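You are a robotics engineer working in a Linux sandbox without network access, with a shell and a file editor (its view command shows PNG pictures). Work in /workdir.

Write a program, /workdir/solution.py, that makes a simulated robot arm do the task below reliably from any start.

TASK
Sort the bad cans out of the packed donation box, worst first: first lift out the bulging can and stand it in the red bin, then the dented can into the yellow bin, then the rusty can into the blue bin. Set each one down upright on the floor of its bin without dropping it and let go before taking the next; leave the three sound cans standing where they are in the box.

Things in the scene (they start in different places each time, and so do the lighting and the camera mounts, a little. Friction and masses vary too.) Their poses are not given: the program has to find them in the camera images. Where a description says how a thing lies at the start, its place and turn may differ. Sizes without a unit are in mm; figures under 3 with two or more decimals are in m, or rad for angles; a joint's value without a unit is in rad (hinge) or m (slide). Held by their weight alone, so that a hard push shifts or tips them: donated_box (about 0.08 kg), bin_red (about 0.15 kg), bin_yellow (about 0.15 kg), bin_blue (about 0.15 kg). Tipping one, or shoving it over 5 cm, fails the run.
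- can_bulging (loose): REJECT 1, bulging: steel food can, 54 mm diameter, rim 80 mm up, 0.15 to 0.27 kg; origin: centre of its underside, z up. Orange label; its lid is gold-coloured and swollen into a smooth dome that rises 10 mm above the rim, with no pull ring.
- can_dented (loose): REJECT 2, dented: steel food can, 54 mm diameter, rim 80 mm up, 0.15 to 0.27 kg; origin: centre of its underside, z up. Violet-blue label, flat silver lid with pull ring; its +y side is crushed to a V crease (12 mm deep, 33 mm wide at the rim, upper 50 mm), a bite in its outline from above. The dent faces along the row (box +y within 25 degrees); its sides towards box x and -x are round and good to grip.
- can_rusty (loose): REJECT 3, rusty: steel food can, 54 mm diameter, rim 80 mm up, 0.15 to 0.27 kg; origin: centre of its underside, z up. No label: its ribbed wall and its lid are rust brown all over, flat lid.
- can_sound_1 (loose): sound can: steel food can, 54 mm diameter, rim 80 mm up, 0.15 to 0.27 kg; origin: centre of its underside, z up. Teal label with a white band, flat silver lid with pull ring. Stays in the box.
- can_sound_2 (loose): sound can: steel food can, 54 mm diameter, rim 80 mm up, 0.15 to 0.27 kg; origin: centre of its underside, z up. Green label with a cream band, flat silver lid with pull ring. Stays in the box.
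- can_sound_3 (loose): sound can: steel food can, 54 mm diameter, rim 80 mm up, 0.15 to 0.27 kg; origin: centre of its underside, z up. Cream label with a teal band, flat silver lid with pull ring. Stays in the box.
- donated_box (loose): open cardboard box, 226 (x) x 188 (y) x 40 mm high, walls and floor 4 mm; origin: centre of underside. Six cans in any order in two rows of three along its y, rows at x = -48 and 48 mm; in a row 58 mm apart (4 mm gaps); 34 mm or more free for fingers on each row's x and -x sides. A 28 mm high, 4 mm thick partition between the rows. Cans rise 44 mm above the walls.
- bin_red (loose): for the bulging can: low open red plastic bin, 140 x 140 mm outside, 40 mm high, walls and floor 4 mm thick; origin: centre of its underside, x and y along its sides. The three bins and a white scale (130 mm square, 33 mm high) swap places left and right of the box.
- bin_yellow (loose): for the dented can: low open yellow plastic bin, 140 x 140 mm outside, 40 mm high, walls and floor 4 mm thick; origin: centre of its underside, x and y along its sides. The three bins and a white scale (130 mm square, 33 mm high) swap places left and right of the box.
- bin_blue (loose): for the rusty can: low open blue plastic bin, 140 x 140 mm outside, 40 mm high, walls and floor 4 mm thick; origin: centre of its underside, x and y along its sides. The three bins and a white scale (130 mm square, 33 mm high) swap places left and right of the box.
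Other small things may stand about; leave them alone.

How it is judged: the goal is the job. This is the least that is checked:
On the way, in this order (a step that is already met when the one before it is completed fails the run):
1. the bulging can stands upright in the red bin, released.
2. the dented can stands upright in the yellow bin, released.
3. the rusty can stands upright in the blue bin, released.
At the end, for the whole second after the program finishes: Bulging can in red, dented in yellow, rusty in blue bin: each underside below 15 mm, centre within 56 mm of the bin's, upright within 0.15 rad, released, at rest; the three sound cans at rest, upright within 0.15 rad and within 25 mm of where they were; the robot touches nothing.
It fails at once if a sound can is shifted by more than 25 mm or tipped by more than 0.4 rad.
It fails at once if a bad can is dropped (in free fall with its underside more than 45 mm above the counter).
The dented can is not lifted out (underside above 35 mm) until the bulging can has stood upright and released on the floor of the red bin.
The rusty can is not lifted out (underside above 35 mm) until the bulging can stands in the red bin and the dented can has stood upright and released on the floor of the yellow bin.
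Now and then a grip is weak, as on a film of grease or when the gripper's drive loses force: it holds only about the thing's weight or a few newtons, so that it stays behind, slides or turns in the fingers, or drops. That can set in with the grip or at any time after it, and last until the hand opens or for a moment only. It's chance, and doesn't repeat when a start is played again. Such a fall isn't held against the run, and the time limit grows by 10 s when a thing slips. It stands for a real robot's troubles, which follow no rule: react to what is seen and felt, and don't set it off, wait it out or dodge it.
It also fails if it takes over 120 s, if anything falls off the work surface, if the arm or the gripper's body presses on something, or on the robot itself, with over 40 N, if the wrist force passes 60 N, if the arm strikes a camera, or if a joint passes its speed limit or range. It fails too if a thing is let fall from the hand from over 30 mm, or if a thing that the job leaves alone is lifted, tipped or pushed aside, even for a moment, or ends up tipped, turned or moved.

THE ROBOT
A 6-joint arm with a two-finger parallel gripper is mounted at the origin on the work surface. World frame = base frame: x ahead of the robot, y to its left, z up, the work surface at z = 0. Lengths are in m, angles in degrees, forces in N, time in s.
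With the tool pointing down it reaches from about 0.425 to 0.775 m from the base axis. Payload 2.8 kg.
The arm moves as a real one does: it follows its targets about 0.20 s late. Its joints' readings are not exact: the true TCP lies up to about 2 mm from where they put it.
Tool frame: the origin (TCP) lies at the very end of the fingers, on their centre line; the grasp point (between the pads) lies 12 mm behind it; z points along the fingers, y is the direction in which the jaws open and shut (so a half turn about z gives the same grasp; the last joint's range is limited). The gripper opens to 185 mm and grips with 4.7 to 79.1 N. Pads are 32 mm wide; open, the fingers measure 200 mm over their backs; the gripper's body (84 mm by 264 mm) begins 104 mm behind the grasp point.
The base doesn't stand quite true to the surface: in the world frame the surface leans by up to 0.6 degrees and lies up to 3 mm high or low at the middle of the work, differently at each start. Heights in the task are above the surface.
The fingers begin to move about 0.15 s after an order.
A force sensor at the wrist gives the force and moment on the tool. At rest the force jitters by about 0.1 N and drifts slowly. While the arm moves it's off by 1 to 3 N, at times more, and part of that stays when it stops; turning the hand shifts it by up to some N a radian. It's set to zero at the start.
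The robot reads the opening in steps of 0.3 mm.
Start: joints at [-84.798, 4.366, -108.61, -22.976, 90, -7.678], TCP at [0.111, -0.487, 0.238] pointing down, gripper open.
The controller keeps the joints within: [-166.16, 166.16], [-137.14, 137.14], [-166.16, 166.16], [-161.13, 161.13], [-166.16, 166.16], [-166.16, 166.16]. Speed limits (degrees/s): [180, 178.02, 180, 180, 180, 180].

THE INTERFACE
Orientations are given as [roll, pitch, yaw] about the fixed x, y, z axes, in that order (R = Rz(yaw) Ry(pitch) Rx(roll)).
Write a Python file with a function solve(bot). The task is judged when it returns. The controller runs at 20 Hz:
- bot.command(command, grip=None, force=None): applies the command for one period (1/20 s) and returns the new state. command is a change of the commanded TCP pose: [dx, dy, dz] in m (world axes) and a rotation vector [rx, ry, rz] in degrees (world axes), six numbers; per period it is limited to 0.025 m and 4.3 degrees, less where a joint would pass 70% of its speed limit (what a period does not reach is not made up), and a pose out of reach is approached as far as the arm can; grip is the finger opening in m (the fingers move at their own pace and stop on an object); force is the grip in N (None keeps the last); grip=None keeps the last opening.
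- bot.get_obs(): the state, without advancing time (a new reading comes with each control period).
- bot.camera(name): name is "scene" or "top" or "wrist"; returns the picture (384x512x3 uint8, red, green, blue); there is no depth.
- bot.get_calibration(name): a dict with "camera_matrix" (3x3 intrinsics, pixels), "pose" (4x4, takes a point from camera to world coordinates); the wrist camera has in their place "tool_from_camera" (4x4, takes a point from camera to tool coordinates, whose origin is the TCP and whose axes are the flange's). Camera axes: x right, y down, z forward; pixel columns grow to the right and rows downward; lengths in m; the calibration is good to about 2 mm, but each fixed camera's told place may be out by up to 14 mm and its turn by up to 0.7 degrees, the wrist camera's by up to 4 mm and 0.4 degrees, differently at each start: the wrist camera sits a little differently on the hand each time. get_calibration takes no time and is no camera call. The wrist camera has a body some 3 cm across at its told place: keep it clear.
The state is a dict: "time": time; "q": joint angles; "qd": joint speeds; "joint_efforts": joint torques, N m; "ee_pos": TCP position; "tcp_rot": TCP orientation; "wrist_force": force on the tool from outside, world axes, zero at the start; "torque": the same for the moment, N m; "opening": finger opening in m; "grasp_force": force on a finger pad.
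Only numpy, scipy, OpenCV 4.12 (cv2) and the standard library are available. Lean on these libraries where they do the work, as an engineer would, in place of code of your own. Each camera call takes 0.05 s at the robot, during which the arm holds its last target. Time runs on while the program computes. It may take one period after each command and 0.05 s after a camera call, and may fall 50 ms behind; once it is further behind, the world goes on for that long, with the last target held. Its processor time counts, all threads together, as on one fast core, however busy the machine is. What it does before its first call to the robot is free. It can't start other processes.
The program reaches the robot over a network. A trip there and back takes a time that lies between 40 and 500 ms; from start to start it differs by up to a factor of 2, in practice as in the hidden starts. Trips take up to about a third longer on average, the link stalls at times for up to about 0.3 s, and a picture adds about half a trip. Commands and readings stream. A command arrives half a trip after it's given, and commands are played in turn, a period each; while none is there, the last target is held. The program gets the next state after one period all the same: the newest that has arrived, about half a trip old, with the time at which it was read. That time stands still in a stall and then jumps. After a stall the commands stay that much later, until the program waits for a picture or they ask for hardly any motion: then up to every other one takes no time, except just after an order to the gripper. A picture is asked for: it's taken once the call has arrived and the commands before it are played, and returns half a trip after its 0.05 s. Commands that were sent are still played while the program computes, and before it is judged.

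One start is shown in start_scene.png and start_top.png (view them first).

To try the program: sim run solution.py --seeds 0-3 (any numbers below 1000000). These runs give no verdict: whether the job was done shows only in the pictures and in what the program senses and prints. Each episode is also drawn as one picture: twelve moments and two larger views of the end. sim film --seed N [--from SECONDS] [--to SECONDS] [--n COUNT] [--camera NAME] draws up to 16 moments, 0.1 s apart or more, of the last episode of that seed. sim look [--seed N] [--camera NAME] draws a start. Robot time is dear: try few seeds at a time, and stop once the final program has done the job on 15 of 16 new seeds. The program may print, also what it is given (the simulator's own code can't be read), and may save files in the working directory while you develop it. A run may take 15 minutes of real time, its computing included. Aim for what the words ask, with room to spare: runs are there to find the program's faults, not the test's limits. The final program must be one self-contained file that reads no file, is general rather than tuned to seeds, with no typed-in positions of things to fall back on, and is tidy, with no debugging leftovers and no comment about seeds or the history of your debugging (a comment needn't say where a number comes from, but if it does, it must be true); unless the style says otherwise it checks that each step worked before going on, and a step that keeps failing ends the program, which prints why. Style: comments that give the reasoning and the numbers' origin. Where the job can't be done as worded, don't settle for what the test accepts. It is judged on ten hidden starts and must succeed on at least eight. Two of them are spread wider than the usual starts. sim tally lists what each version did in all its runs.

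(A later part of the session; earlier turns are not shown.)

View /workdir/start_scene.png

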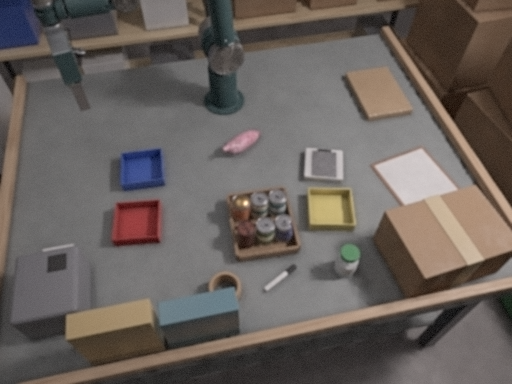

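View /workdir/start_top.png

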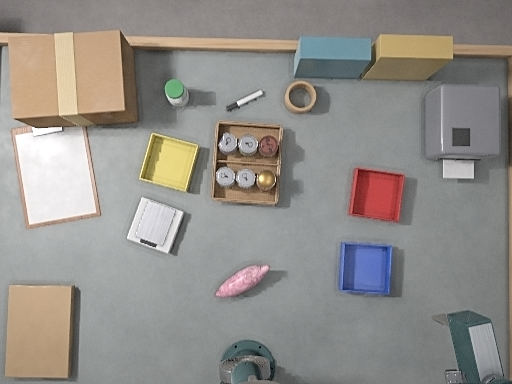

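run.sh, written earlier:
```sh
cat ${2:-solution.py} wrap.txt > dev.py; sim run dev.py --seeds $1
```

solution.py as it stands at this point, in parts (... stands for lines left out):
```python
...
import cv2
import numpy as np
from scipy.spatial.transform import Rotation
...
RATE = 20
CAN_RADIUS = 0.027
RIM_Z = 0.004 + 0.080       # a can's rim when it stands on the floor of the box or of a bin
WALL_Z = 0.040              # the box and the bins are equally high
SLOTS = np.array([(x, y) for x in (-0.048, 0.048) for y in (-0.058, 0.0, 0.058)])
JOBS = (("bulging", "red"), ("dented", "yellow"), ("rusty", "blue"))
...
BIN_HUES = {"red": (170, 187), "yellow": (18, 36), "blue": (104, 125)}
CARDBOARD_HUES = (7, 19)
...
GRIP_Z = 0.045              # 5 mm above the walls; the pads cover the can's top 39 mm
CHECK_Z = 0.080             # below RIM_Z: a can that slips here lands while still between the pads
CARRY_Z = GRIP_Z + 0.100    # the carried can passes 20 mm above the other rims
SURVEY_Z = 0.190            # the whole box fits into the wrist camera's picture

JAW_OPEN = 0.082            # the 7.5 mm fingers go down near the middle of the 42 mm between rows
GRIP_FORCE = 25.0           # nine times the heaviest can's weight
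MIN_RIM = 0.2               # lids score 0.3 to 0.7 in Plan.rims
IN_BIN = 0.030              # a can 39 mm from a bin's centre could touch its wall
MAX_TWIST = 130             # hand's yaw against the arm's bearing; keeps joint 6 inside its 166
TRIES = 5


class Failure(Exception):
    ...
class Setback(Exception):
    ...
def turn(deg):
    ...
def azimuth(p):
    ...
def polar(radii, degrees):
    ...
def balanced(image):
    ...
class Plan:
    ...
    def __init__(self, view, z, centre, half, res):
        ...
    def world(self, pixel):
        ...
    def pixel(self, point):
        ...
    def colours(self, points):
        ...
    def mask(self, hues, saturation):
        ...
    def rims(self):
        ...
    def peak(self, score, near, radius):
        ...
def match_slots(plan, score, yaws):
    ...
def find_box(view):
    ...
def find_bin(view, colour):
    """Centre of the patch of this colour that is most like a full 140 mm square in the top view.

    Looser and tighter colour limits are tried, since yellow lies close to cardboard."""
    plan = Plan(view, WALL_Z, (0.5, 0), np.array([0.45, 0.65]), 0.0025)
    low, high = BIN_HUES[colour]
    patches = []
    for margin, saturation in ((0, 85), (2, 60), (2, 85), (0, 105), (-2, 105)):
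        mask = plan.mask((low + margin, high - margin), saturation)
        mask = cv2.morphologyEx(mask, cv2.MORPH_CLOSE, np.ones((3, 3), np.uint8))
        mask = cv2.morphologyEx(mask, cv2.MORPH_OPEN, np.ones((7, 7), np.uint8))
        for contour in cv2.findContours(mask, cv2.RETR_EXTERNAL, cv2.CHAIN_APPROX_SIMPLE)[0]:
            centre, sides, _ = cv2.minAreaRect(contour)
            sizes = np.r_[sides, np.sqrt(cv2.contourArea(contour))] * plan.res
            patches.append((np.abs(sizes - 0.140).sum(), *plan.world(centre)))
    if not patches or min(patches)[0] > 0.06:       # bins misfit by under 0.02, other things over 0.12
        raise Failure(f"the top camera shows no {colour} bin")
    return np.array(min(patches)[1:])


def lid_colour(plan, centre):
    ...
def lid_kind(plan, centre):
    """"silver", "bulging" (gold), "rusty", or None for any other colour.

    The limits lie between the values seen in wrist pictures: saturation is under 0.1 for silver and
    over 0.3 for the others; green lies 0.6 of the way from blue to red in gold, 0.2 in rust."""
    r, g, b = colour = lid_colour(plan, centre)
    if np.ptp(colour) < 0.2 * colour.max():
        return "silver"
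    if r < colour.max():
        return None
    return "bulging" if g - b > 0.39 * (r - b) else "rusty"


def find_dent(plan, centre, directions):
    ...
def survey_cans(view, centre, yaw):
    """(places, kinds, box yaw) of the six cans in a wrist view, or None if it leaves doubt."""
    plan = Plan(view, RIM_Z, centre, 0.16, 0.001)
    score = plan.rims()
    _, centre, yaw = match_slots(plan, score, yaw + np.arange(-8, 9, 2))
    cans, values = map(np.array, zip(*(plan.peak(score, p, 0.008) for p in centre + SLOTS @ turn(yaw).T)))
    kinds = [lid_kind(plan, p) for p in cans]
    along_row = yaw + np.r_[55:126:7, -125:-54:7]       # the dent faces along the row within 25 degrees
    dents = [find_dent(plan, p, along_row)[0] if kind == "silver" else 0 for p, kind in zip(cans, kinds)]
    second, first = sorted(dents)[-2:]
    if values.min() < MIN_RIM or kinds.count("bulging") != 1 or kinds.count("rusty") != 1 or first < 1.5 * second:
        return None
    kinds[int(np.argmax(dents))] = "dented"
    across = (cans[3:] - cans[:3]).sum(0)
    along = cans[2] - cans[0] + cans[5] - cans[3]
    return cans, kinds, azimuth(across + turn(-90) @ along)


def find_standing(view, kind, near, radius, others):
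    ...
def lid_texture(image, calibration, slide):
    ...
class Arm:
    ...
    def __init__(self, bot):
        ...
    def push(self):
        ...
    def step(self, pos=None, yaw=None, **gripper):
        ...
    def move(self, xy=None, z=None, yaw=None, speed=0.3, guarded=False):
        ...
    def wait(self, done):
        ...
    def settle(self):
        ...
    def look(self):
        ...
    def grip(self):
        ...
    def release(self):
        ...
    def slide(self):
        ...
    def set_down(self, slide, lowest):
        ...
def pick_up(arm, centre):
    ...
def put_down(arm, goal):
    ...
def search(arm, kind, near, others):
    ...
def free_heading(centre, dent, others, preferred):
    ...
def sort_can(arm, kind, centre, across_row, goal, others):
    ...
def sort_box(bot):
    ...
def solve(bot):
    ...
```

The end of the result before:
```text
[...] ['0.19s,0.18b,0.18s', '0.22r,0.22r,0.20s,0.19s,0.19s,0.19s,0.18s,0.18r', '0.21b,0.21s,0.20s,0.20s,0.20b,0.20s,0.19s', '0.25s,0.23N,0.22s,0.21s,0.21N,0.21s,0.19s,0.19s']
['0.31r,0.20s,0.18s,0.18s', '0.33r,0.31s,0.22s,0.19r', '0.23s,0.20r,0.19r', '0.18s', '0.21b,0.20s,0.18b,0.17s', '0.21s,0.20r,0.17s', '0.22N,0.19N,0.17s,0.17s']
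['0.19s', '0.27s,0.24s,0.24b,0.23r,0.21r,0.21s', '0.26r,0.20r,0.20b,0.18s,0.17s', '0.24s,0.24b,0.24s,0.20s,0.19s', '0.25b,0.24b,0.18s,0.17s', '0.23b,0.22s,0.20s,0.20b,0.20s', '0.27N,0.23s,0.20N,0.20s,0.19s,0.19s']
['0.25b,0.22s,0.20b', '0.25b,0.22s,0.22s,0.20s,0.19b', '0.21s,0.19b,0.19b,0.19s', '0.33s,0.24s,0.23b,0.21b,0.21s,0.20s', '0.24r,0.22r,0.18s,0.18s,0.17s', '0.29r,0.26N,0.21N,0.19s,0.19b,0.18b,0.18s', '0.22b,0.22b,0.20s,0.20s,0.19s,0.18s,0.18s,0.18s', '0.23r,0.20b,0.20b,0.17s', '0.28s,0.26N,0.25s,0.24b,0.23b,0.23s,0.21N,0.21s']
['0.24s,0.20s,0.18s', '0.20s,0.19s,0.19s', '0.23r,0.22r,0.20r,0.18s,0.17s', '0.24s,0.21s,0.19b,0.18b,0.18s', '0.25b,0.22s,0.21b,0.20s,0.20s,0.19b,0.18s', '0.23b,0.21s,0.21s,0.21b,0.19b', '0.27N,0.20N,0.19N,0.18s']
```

```bash
cd /workdir; python3 - <<'E'
s=open('solution.py').read()
s=s.replace("MIN_RIM = 0.2               # lids score 0.3 to 0.7 in Plan.rims","MIN_RIM = 0.28              # in Plan.rims lids score 0.3 to 0.7, clutter mostly under 0.28")
s=s.replace('''    if values.min() < MIN_RIM or kinds.count("bulging") != 1 or kinds.count("rusty") != 1 or first < 1.5 * second:
''','''    # Six rims in the right pattern vouch for each other, so a fainter one will do here.
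    if values.min() < 0.2 or kinds.count("bulging") != 1 or kinds.count("rusty") != 1 or first < 1.5 * second:
''')
s=s.replace('''""""silver", "bulging" (gold), "rusty", or None for any other colour.''','''"""The lid's kind: "silver", "bulging" (gold), "rusty", or None for any other colour.''')
open('solution.py','w').write(s)
E
cp solution.py inj.py; cat >> inj.py <<'E'

_pd,_step=put_down,Arm.step
_c={'n':0,'lost':0}
def put_down(arm,goal):
    _c['n']+=1
    if _c['n']==2:      # dented can ends up on the counter, turned
        arm.move(np.array([.43,-.03]),yaw=arm.yaw-70);arm.move(z=CHECK_Z,speed=.06);arm.set_down(0,.015);arm.move(z=CARRY_Z)
        arm.move(np.array([.44,-.09]),yaw=arm.yaw+70);arm.settle();raise Setback('INJECTED: left on the counter')
    _pd(arm,goal)
def step(self,pos=None,yaw=None,**g):
    if _c['lost']==0 and self.held is not None and self.pos[2]>.046: _c['lost']=1;g={'grip':.075}
    if _c['lost']==1 and self.pos[2]>.046 and self.state['opening']>.07: self.slide_=True
    if _c['lost']==1 and self.pos[2]>.125: _c['lost']=2;g={'grip':0.}
    _step(self,pos,yaw,**g)
Arm.step=step
_sl=Arm.slide
def slide(self):
    if _c['lost']==1: self.settle();self.state['grasp_force']=25;return 0.
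    return _sl(self)
Arm.slide=slide
E
bash run.sh 4 inj.py; bash run.sh 10 inj.py
```

```text
seed 4: ran (80.83 s, 0.19 s of it while the program computed)
  peaks (forces smoothed over 0.04 s; joint_speed as a share of its limit): {'wrist_N': 18.45, 'joint_speed': 0.46}
  printed:
    d/r_027dbb3f.pkl
    10.3 s, bulging can: it has left the fingers
    28.1 s, bulging can: stands in the red bin
    45.9 s, dented can: INJECTED: left on the counter
    62.3 s, dented can: stands in the yellow bin
    79.4 s, rusty can: stands in the blue bin
seed 4 drawn, picture: /workdir/pics/film_32_4.png
1 run
seed 10: ran (81.65 s, 0.19 s of it while the program computed)
  peaks (forces smoothed over 0.04 s; joint_speed as a share of its limit): {'wrist_N': 26.12, 'joint_speed': 0.47}
  printed:
    d/r_02ba59cb.pkl
    11.0 s, bulging can: it has left the fingers
    29.2 s, bulging can: stands in the red bin
    46.4 s, dented can: INJECTED: left on the counter
    63.4 s, dented can: stands in the yellow bin
    80.2 s, rusty can: stands in the blue bin
seed 10 drawn, picture: /workdir/pics/film_33_10.png
1 run
```

View /workdir/pics/film_33_10.png

```bash
cd /workdir; sim run solution.py --seeds 1000-1007
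```

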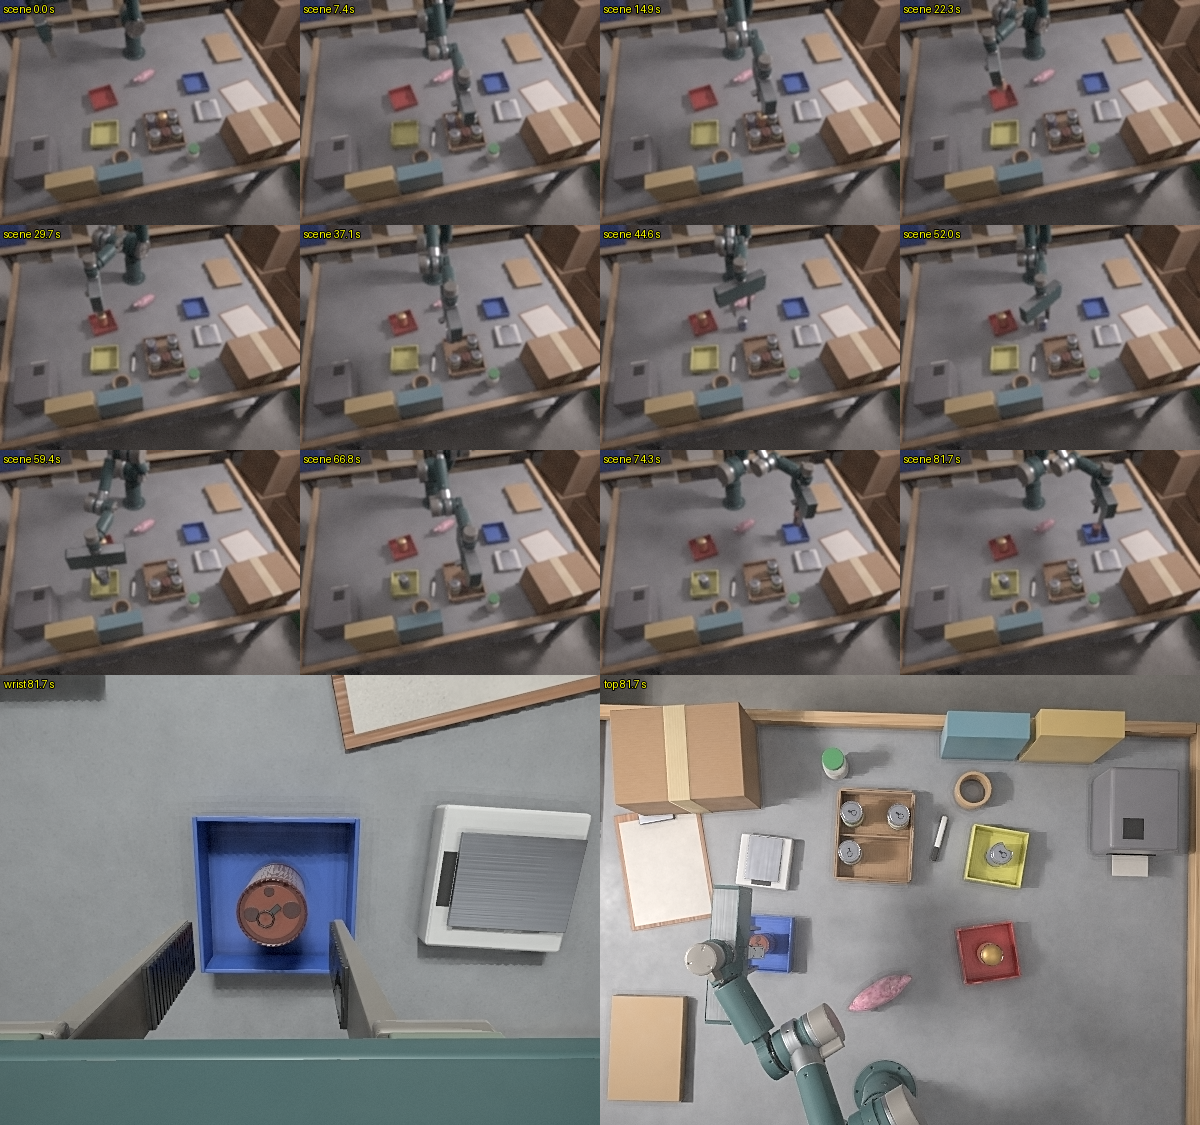

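```text
seed 1000: ran (53.75 s, 0.11 s of it while the program computed)
  peaks (forces smoothed over 0.04 s; joint_speed as a share of its limit): {'wrist_N': 12.66, 'joint_speed': 0.23}
  printed:
    19.8 s, bulging can: stands in the red bin
    37.1 s, dented can: stands in the yellow bin
    52.4 s, rusty can: stands in the blue bin
seed 1001: ran (56.18 s, 0.11 s of it while the program computed)
  peaks (forces smoothed over 0.04 s; joint_speed as a share of its limit): {'wrist_N': 16.88, 'joint_speed': 0.41}
  printed:
    20.6 s, bulging can: stands in the red bin
    38.2 s, dented can: stands in the yellow bin
    54.8 s, rusty can: stands in the blue bin
seed 1002: ran (54.69 s, 0.1 s of it while the program computed)
  peaks (forces smoothed over 0.04 s; joint_speed as a share of its limit): {'wrist_N': 19.39, 'joint_speed': 0.27}
  printed:
    20.3 s, bulging can: stands in the red bin
    36.7 s, dented can: stands in the yellow bin
    53.3 s, rusty can: stands in the blue bin
seed 1003: ran (54.33 s, 0.12 s of it while the program computed)
  peaks (forces smoothed over 0.04 s; joint_speed as a share of its limit): {'wrist_N': 18.84, 'joint_speed': 0.31}
  printed:
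    18.9 s, bulging can: stands in the red bin
    35.6 s, dented can: stands in the yellow bin
    53.0 s, rusty can: stands in the blue bin
seed 1004: ran (57.61 s, 0.1 s of it while the program computed)
  peaks (forces smoothed over 0.04 s; joint_speed as a share of its limit): {'wrist_N': 18.02, 'joint_speed': 0.38}
  printed:
    21.1 s, bulging can: stands in the red bin
    38.8 s, dented can: stands in the yellow bin
    56.2 s, rusty can: stands in the blue bin
seed 1005: ran (54.46 s, 0.05 s of it while the program computed)
  peaks (forces smoothed over 0.04 s; joint_speed as a share of its limit): {'wrist_N': 14.35, 'joint_speed': 0.23}
  printed:
    18.6 s, bulging can: stands in the red bin
    35.2 s, dented can: stands in the yellow bin
    53.1 s, rusty can: stands in the blue bin
seed 1006: ran (65.68 s, 0.11 s of it while the program computed)
  peaks (forces smoothed over 0.04 s; joint_speed as a share of its limit): {'wrist_N': 18.01, 'joint_speed': 0.23}
  printed:
    12.2 s, bulging can: the grip was weak, so it was put back
    30.0 s, bulging can: stands in the red bin
    47.3 s, dented can: stands in the yellow bin
    64.3 s, rusty can: stands in the blue bin
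seed 1007: ran (56.64 s, 0.11 s of it while the program computed)
  peaks (forces smoothed over 0.04 s; joint_speed as a share of its limit): {'wrist_N': 21.89, 'joint_speed': 0.39}
  printed:
    20.7 s, bulging can: stands in the red bin
    38.5 s, dented can: stands in the yellow bin
    55.3 s, rusty can: stands in the blue bin
seed 1000 drawn, picture: /workdir/pics/film_41_1000.png
seed 1001 drawn, picture: /workdir/pics/film_41_1001.png
seed 1002 drawn, picture: /workdir/pics/film_41_1002.png
seed 1003 drawn, picture: /workdir/pics/film_41_1003.png
seed 1004 drawn, picture: /workdir/pics/film_41_1004.png
seed 1005 drawn, picture: /workdir/pics/film_41_1005.png
seed 1006 drawn, picture: /workdir/pics/film_41_1006.png
seed 1007 drawn, picture: /workdir/pics/film_41_1007.png
8 run
```

```bash
cd /workdir; sim run solution.py --seeds 1008-1015; python3 - <<'E'
import cv2,glob,numpy as np
for name,rng in (('m.png',range(1000,1008)),('m2.png',range(1008,1016))):
    I=[]
    for s in rng:
        im=cv2.imread(sorted(glob.glob(f'pics/film_*_{s}.png'))[-1])[675:]
        t=cv2.resize(im[40:370,680:1110],None,fx=1.4,fy=1.4,interpolation=cv2.INTER_CUBIC);w=cv2.resize(im[:,110:430],(328,t.shape[0]))
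        cv2.putText(t,str(s),(5,25),0,.9,(0,255,255),2);I.append(np.hstack([t,w]))
    cv2.imwrite(name,np.vstack([np.hstack(I[i:i+2]) for i in range(0,8,2)]))
E
```

View /workdir/m.png

View /workdir/m2.png

```text
seed 1008: ran (58.08 s, 0.05 s of it while the program computed)
  peaks (forces smoothed over 0.04 s; joint_speed as a share of its limit): {'wrist_N': 22.36, 'joint_speed': 0.31}
  printed:
    21.2 s, bulging can: stands in the red bin
    38.7 s, dented can: stands in the yellow bin
    56.7 s, rusty can: stands in the blue bin
seed 1009: ran (54.39 s, 0.11 s of it while the program computed)
  peaks (forces smoothed over 0.04 s; joint_speed as a share of its limit): {'wrist_N': 14.67, 'joint_speed': 0.34}
  printed:
    19.6 s, bulging can: stands in the red bin
    36.0 s, dented can: stands in the yellow bin
    53.0 s, rusty can: stands in the blue bin
seed 1010: ran (75.04 s, 0.1 s of it while the program computed)
  peaks (forces smoothed over 0.04 s; joint_speed as a share of its limit): {'wrist_N': 17.68, 'joint_speed': 0.37}
  printed:
    11.8 s, bulging can: the grip was weak, so it was put back
    29.5 s, bulging can: stands in the red bin
    46.9 s, dented can: stands in the yellow bin
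    55.8 s, rusty can: the grip was weak, so it was put back
    73.7 s, rusty can: stands in the blue bin
seed 1011: ran (62.16 s, 0.1 s of it while the program computed)
  peaks (forces smoothed over 0.04 s; joint_speed as a share of its limit): {'wrist_N': 16.79, 'joint_speed': 0.35}
  printed:
    10.9 s, bulging can: the grip was weak, so it was put back
    27.8 s, bulging can: stands in the red bin
    44.4 s, dented can: stands in the yellow bin
    60.8 s, rusty can: stands in the blue bin
seed 1012: ran (57.68 s, 0.05 s of it while the program computed)
  peaks (forces smoothed over 0.04 s; joint_speed as a share of its limit): {'wrist_N': 19.65, 'joint_speed': 0.49}
  printed:
    21.5 s, bulging can: stands in the red bin
    38.7 s, dented can: stands in the yellow bin
    56.3 s, rusty can: stands in the blue bin
seed 1013: ran (63.37 s, 0.1 s of it while the program computed)
  peaks (forces smoothed over 0.04 s; joint_speed as a share of its limit): {'wrist_N': 22.13, 'joint_speed': 0.3}
  printed:
    19.1 s, bulging can: stands in the red bin
    27.9 s, dented can: the grip was weak, so it was put back
    44.6 s, dented can: stands in the yellow bin
    62.0 s, rusty can: stands in the blue bin
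seed 1014: ran (57.61 s, 0.1 s of it while the program computed)
  peaks (forces smoothed over 0.04 s; joint_speed as a share of its limit): {'wrist_N': 18.44, 'joint_speed': 0.35}
  printed:
    21.1 s, bulging can: stands in the red bin
    39.5 s, dented can: stands in the yellow bin
    56.2 s, rusty can: stands in the blue bin
seed 1015: ran (62.58 s, 0.06 s of it while the program computed)
  peaks (forces smoothed over 0.04 s; joint_speed as a share of its limit): {'wrist_N': 18.54, 'joint_speed': 0.38}
  printed:
    18.7 s, bulging can: stands in the red bin
    34.6 s, dented can: stands in the yellow bin
    43.4 s, rusty can: the grip was weak, so it was put back
    61.2 s, rusty can: stands in the blue bin
seed 1008 drawn, picture: /workdir/pics/film_49_1008.png
seed 1009 drawn, picture: /workdir/pics/film_49_1009.png
seed 1010 drawn, picture: /workdir/pics/film_49_1010.png
seed 1011 drawn, picture: /workdir/pics/film_49_1011.png
seed 1012 drawn, picture: /workdir/pics/film_49_1012.png
seed 1013 drawn, picture: /workdir/pics/film_49_1013.png
seed 1014 drawn, picture: /workdir/pics/film_49_1014.png
seed 1015 drawn, picture: /workdir/pics/film_49_1015.png
8 run
```

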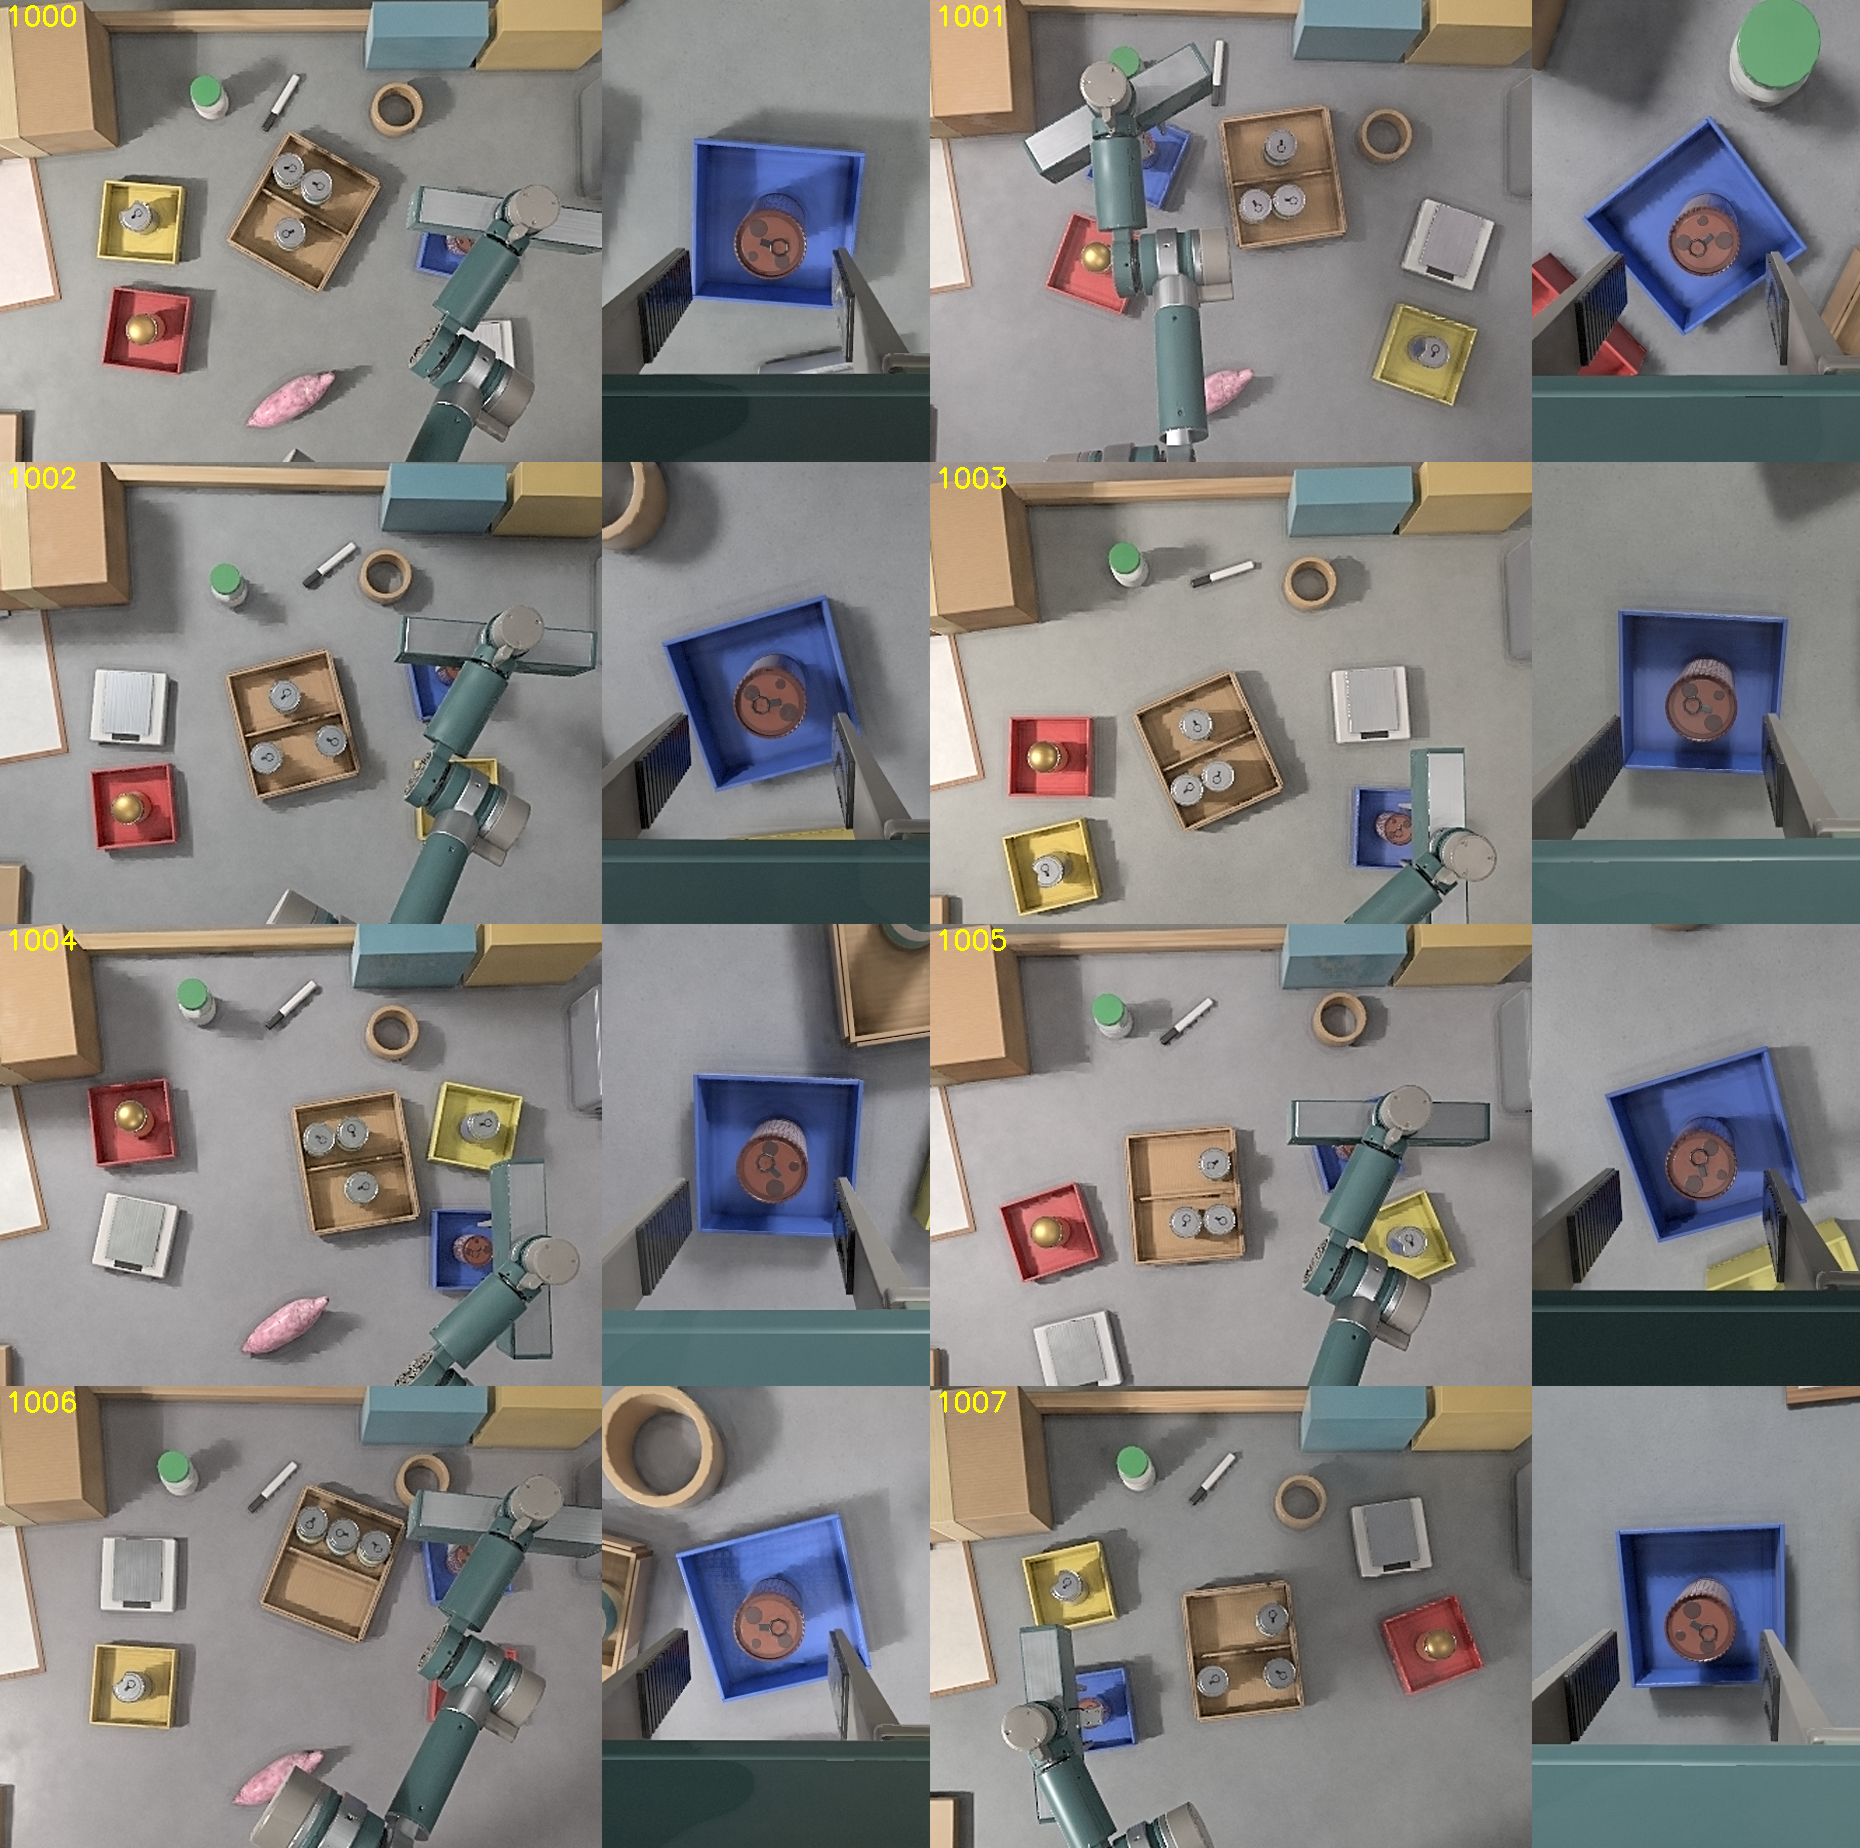

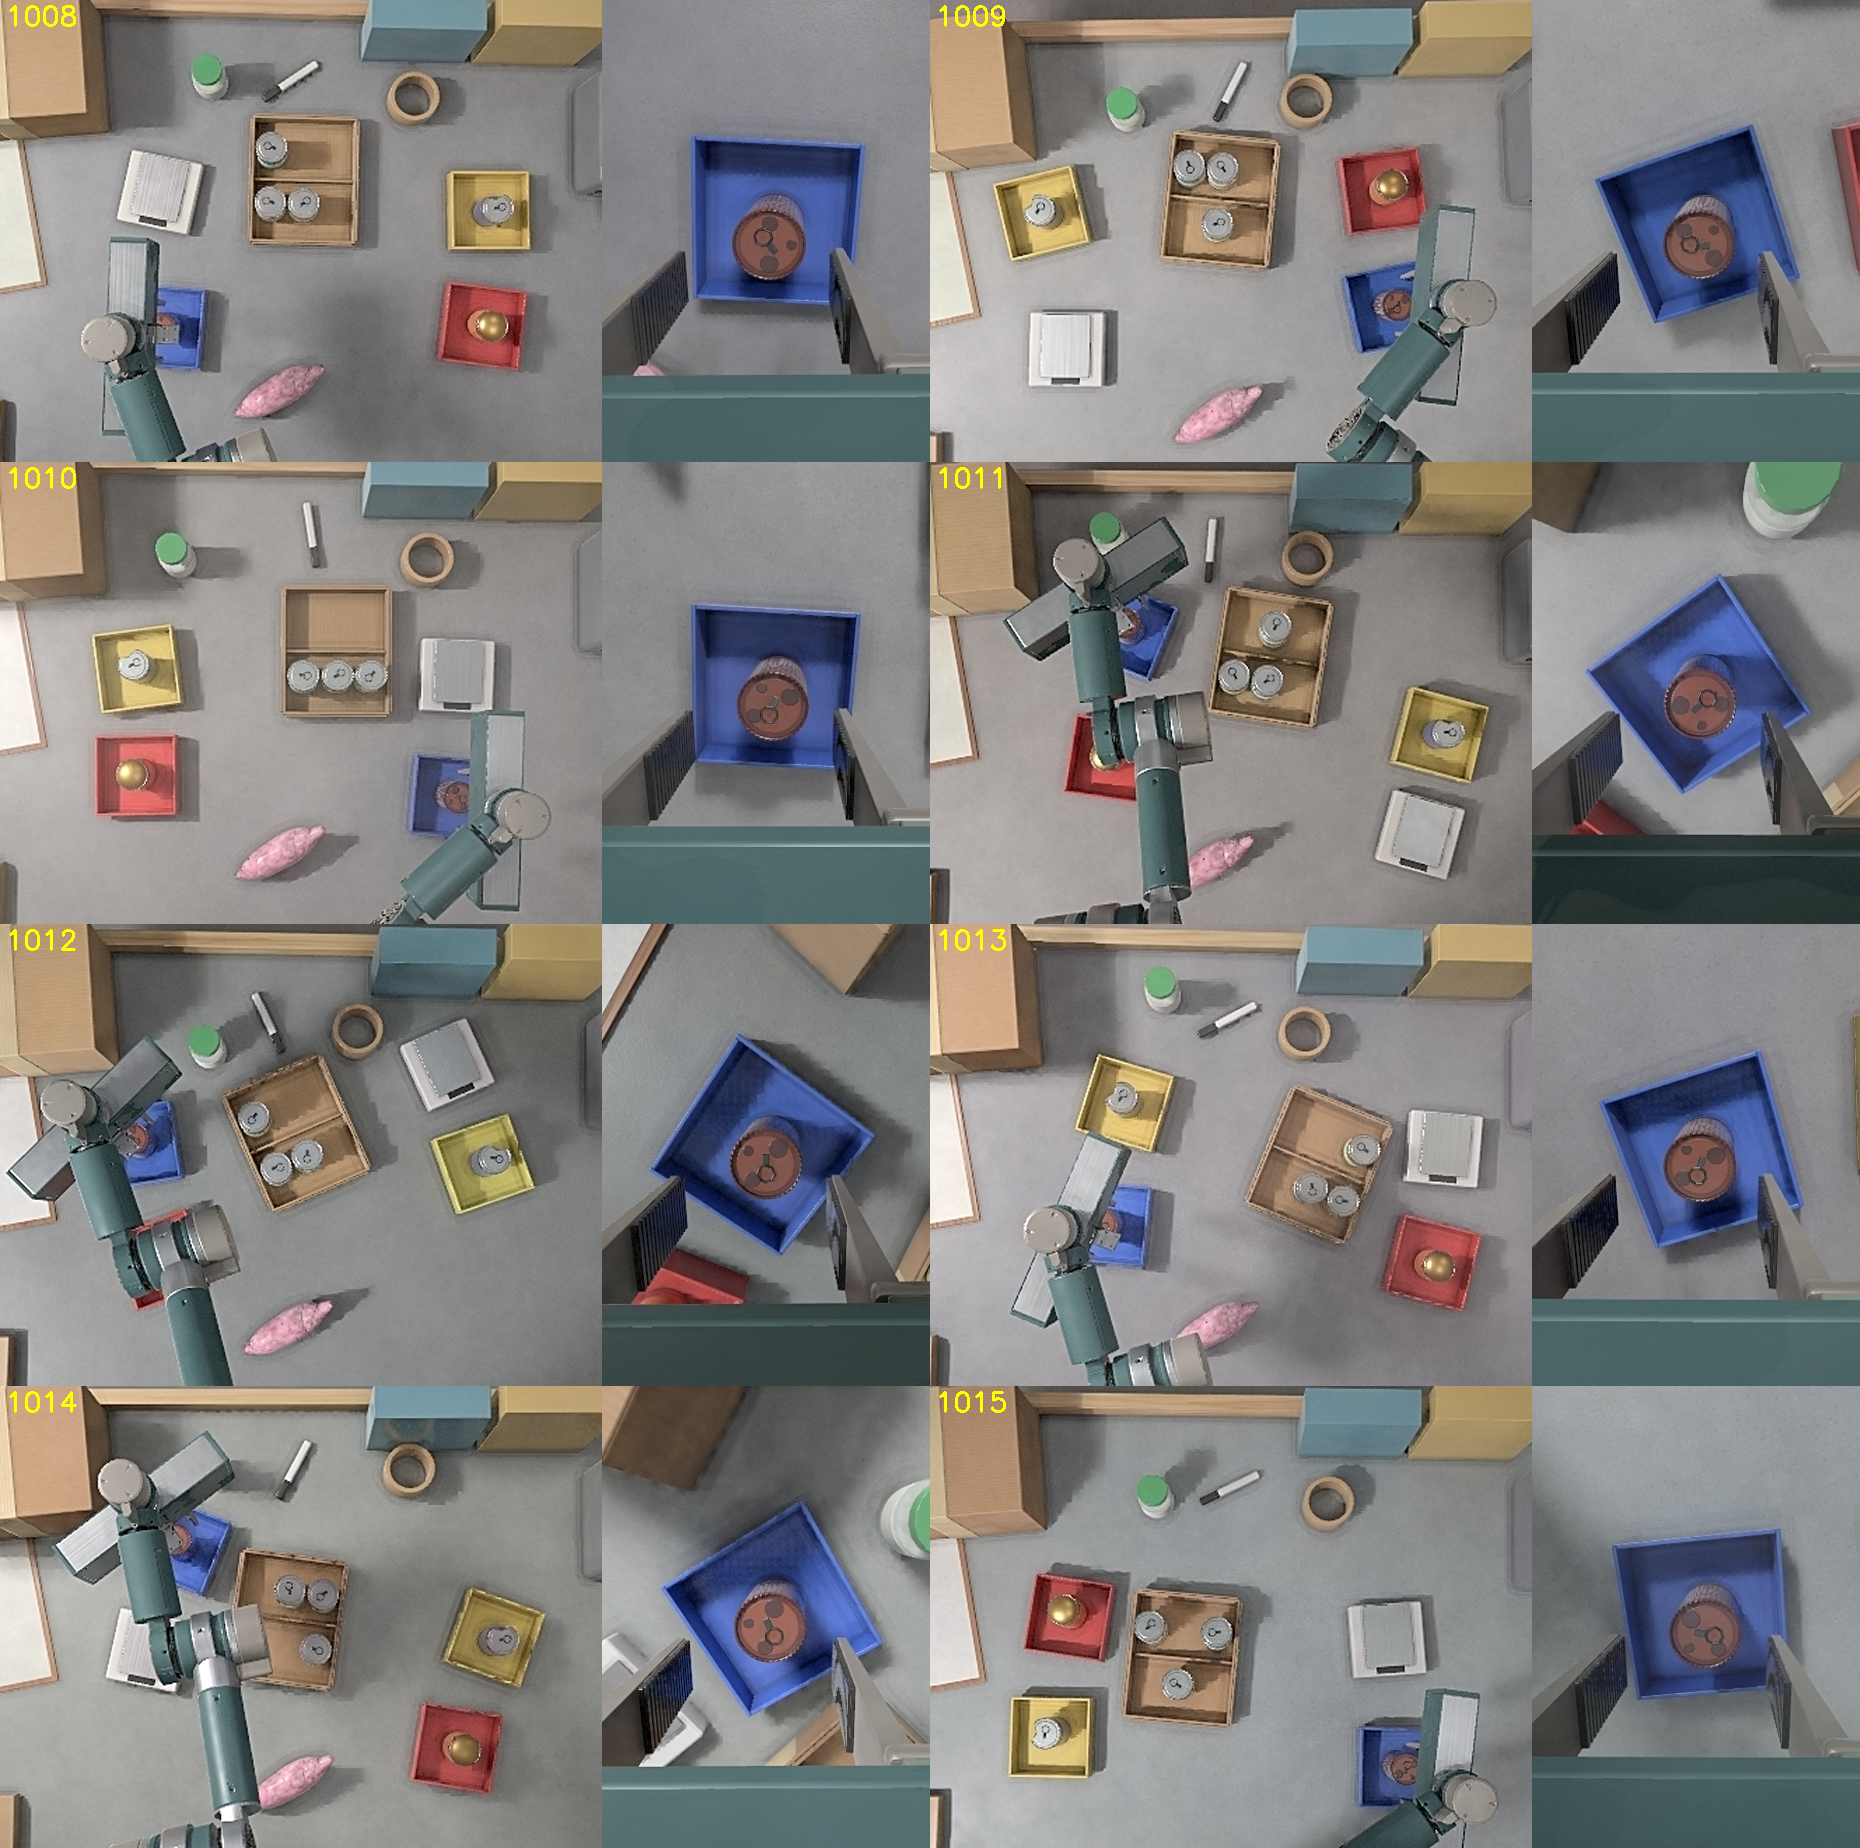

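```bash
cd /workdir; f(){ sim film "$@" | grep -o '/workdir[^ ]*png'; }
a=$(f --seed 1002 --from 42 --to 44 --n 2 --camera top); b=$(f --seed 1006 --from 53 --to 55 --n 2 --camera top); c=$(f --seed 1012 --from 44 --to 46 --n 2 --camera top); d=$(f --seed 1014 --from 49 --to 56 --n 2 --camera scene); e=$(f --seed 1013 --from 24.6 --to 28 --n 4 --camera wrist)
python3 - $a $b $c $d $e <<'E'
import sys,cv2,numpy as np
I=[cv2.imread(p) for p in sys.argv[1:]];print([i.shape for i in I])
R=lambda i,w:cv2.resize(i,(w,int(i.shape[0]*w/i.shape[1])))
J=[R(i,900) for i in I[:4]];h=min(j.shape[0] for j in J)
cv2.imwrite('m.png',np.vstack([np.hstack([J[0][:h],J[1][:h]]),np.hstack([J[2][:h],J[3][:h]]),R(I[4],1800)]))
E
python3 - <<'E'
import solution as S,glob,pickle,numpy as np,inspect
src=inspect.getsource(S.find_bin).replace("return np.array(min(patches)[1:])","b=min(patches);return b[0],min([p[0] for p in patches if np.hypot(p[1]-b[1],p[2]-b[2])>.1]+[9])")
exec(src,S.__dict__);R=[]
for f in glob.glob('d/top*'):
    im,c=pickle.load(open(f,'rb'))['top'];R+=[S.find_bin((S.balanced(im),c['camera_matrix'],c['pose']),k) for k in S.BIN_HUES]
print(np.max(R,0)[0],np.min(R,0)[1])
E
sim tally
```

View /workdir/m.png

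```text
[(450, 1200, 3), (450, 1200, 3), (450, 1200, 3), (450, 1200, 3), (900, 1200, 3)]
0.01814445048733937 0.1285741492174669
version 1, probe.py: 1 runs, on seeds 1; peak wrist force 1 N, highest fall 0 mm, largest shift of a thing to be left alone 0 mm
version 2, probe.py: 12 runs, on seeds 0-11; peak wrist force 0 N, highest fall 0 mm, largest shift of a thing to be left alone 1 mm
version 3, probe.py: 6 runs, on seeds 0-5; peak wrist force 61 N, highest fall 0 mm, largest shift of a thing to be left alone 1 mm
version 4, dev.py: 4 runs, on seeds 0-3; peak wrist force 19 N, highest fall 0 mm, largest shift of a thing to be left alone 1 mm
version 5, dev.py: 8 runs, on seeds 4-11; peak wrist force 22 N, highest fall 0 mm, largest shift of a thing to be left alone 1 mm
version 6, dev.py: 2 runs, on seeds 4,10; peak wrist force 26 N, highest fall 0 mm, largest shift of a thing to be left alone 0 mm
version 7, solution.py as it stands: 16 runs, on seeds 1000-1015; peak wrist force 22 N, highest fall 0 mm, largest shift of a thing to be left alone 1 mm
```

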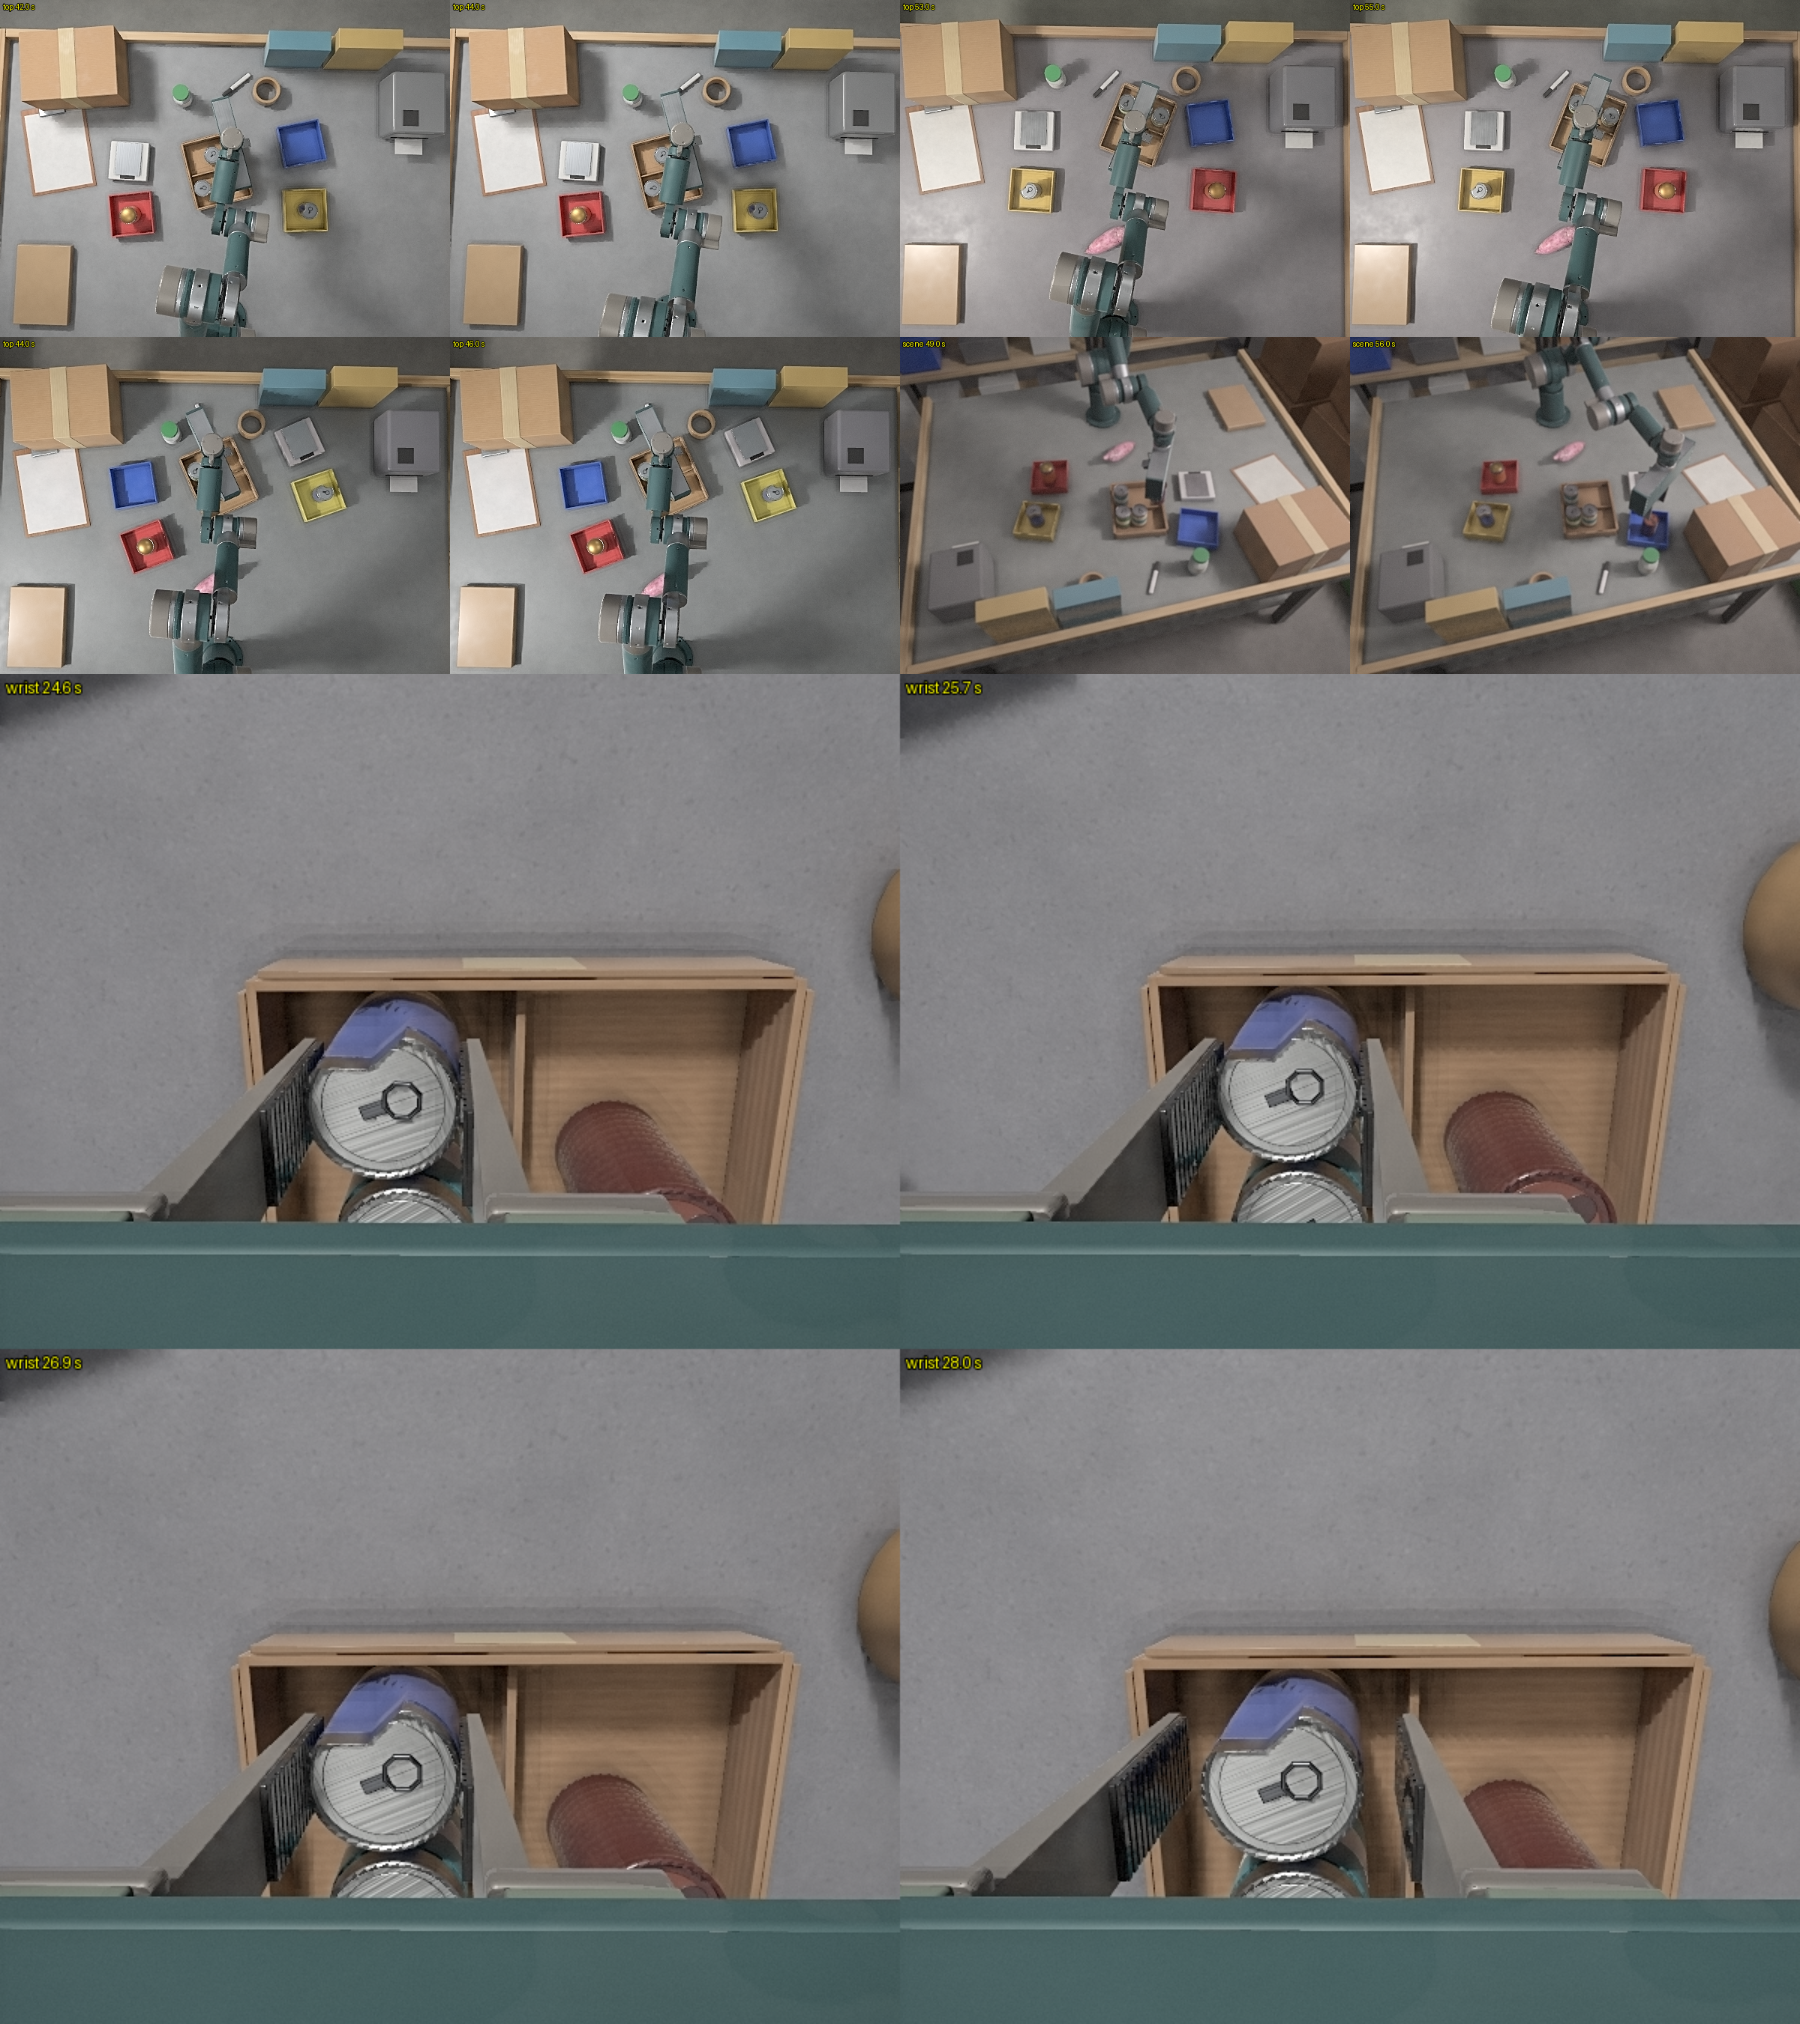

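```bash
cd /workdir; rm -rf d t[0-9].py tr.py show.py base.py probe.py dev.py inj.py wrap.txt run.sh m.png m2.png __pycache__; ls; sim tally | tail -1
```

```text
pics
solution.py
start_scene.png
start_top.png
version 7, solution.py as it stands: 16 runs, on seeds 1000-1015; peak wrist force 22 N, highest fall 0 mm, largest shift of a thing to be left alone 1 mm
```

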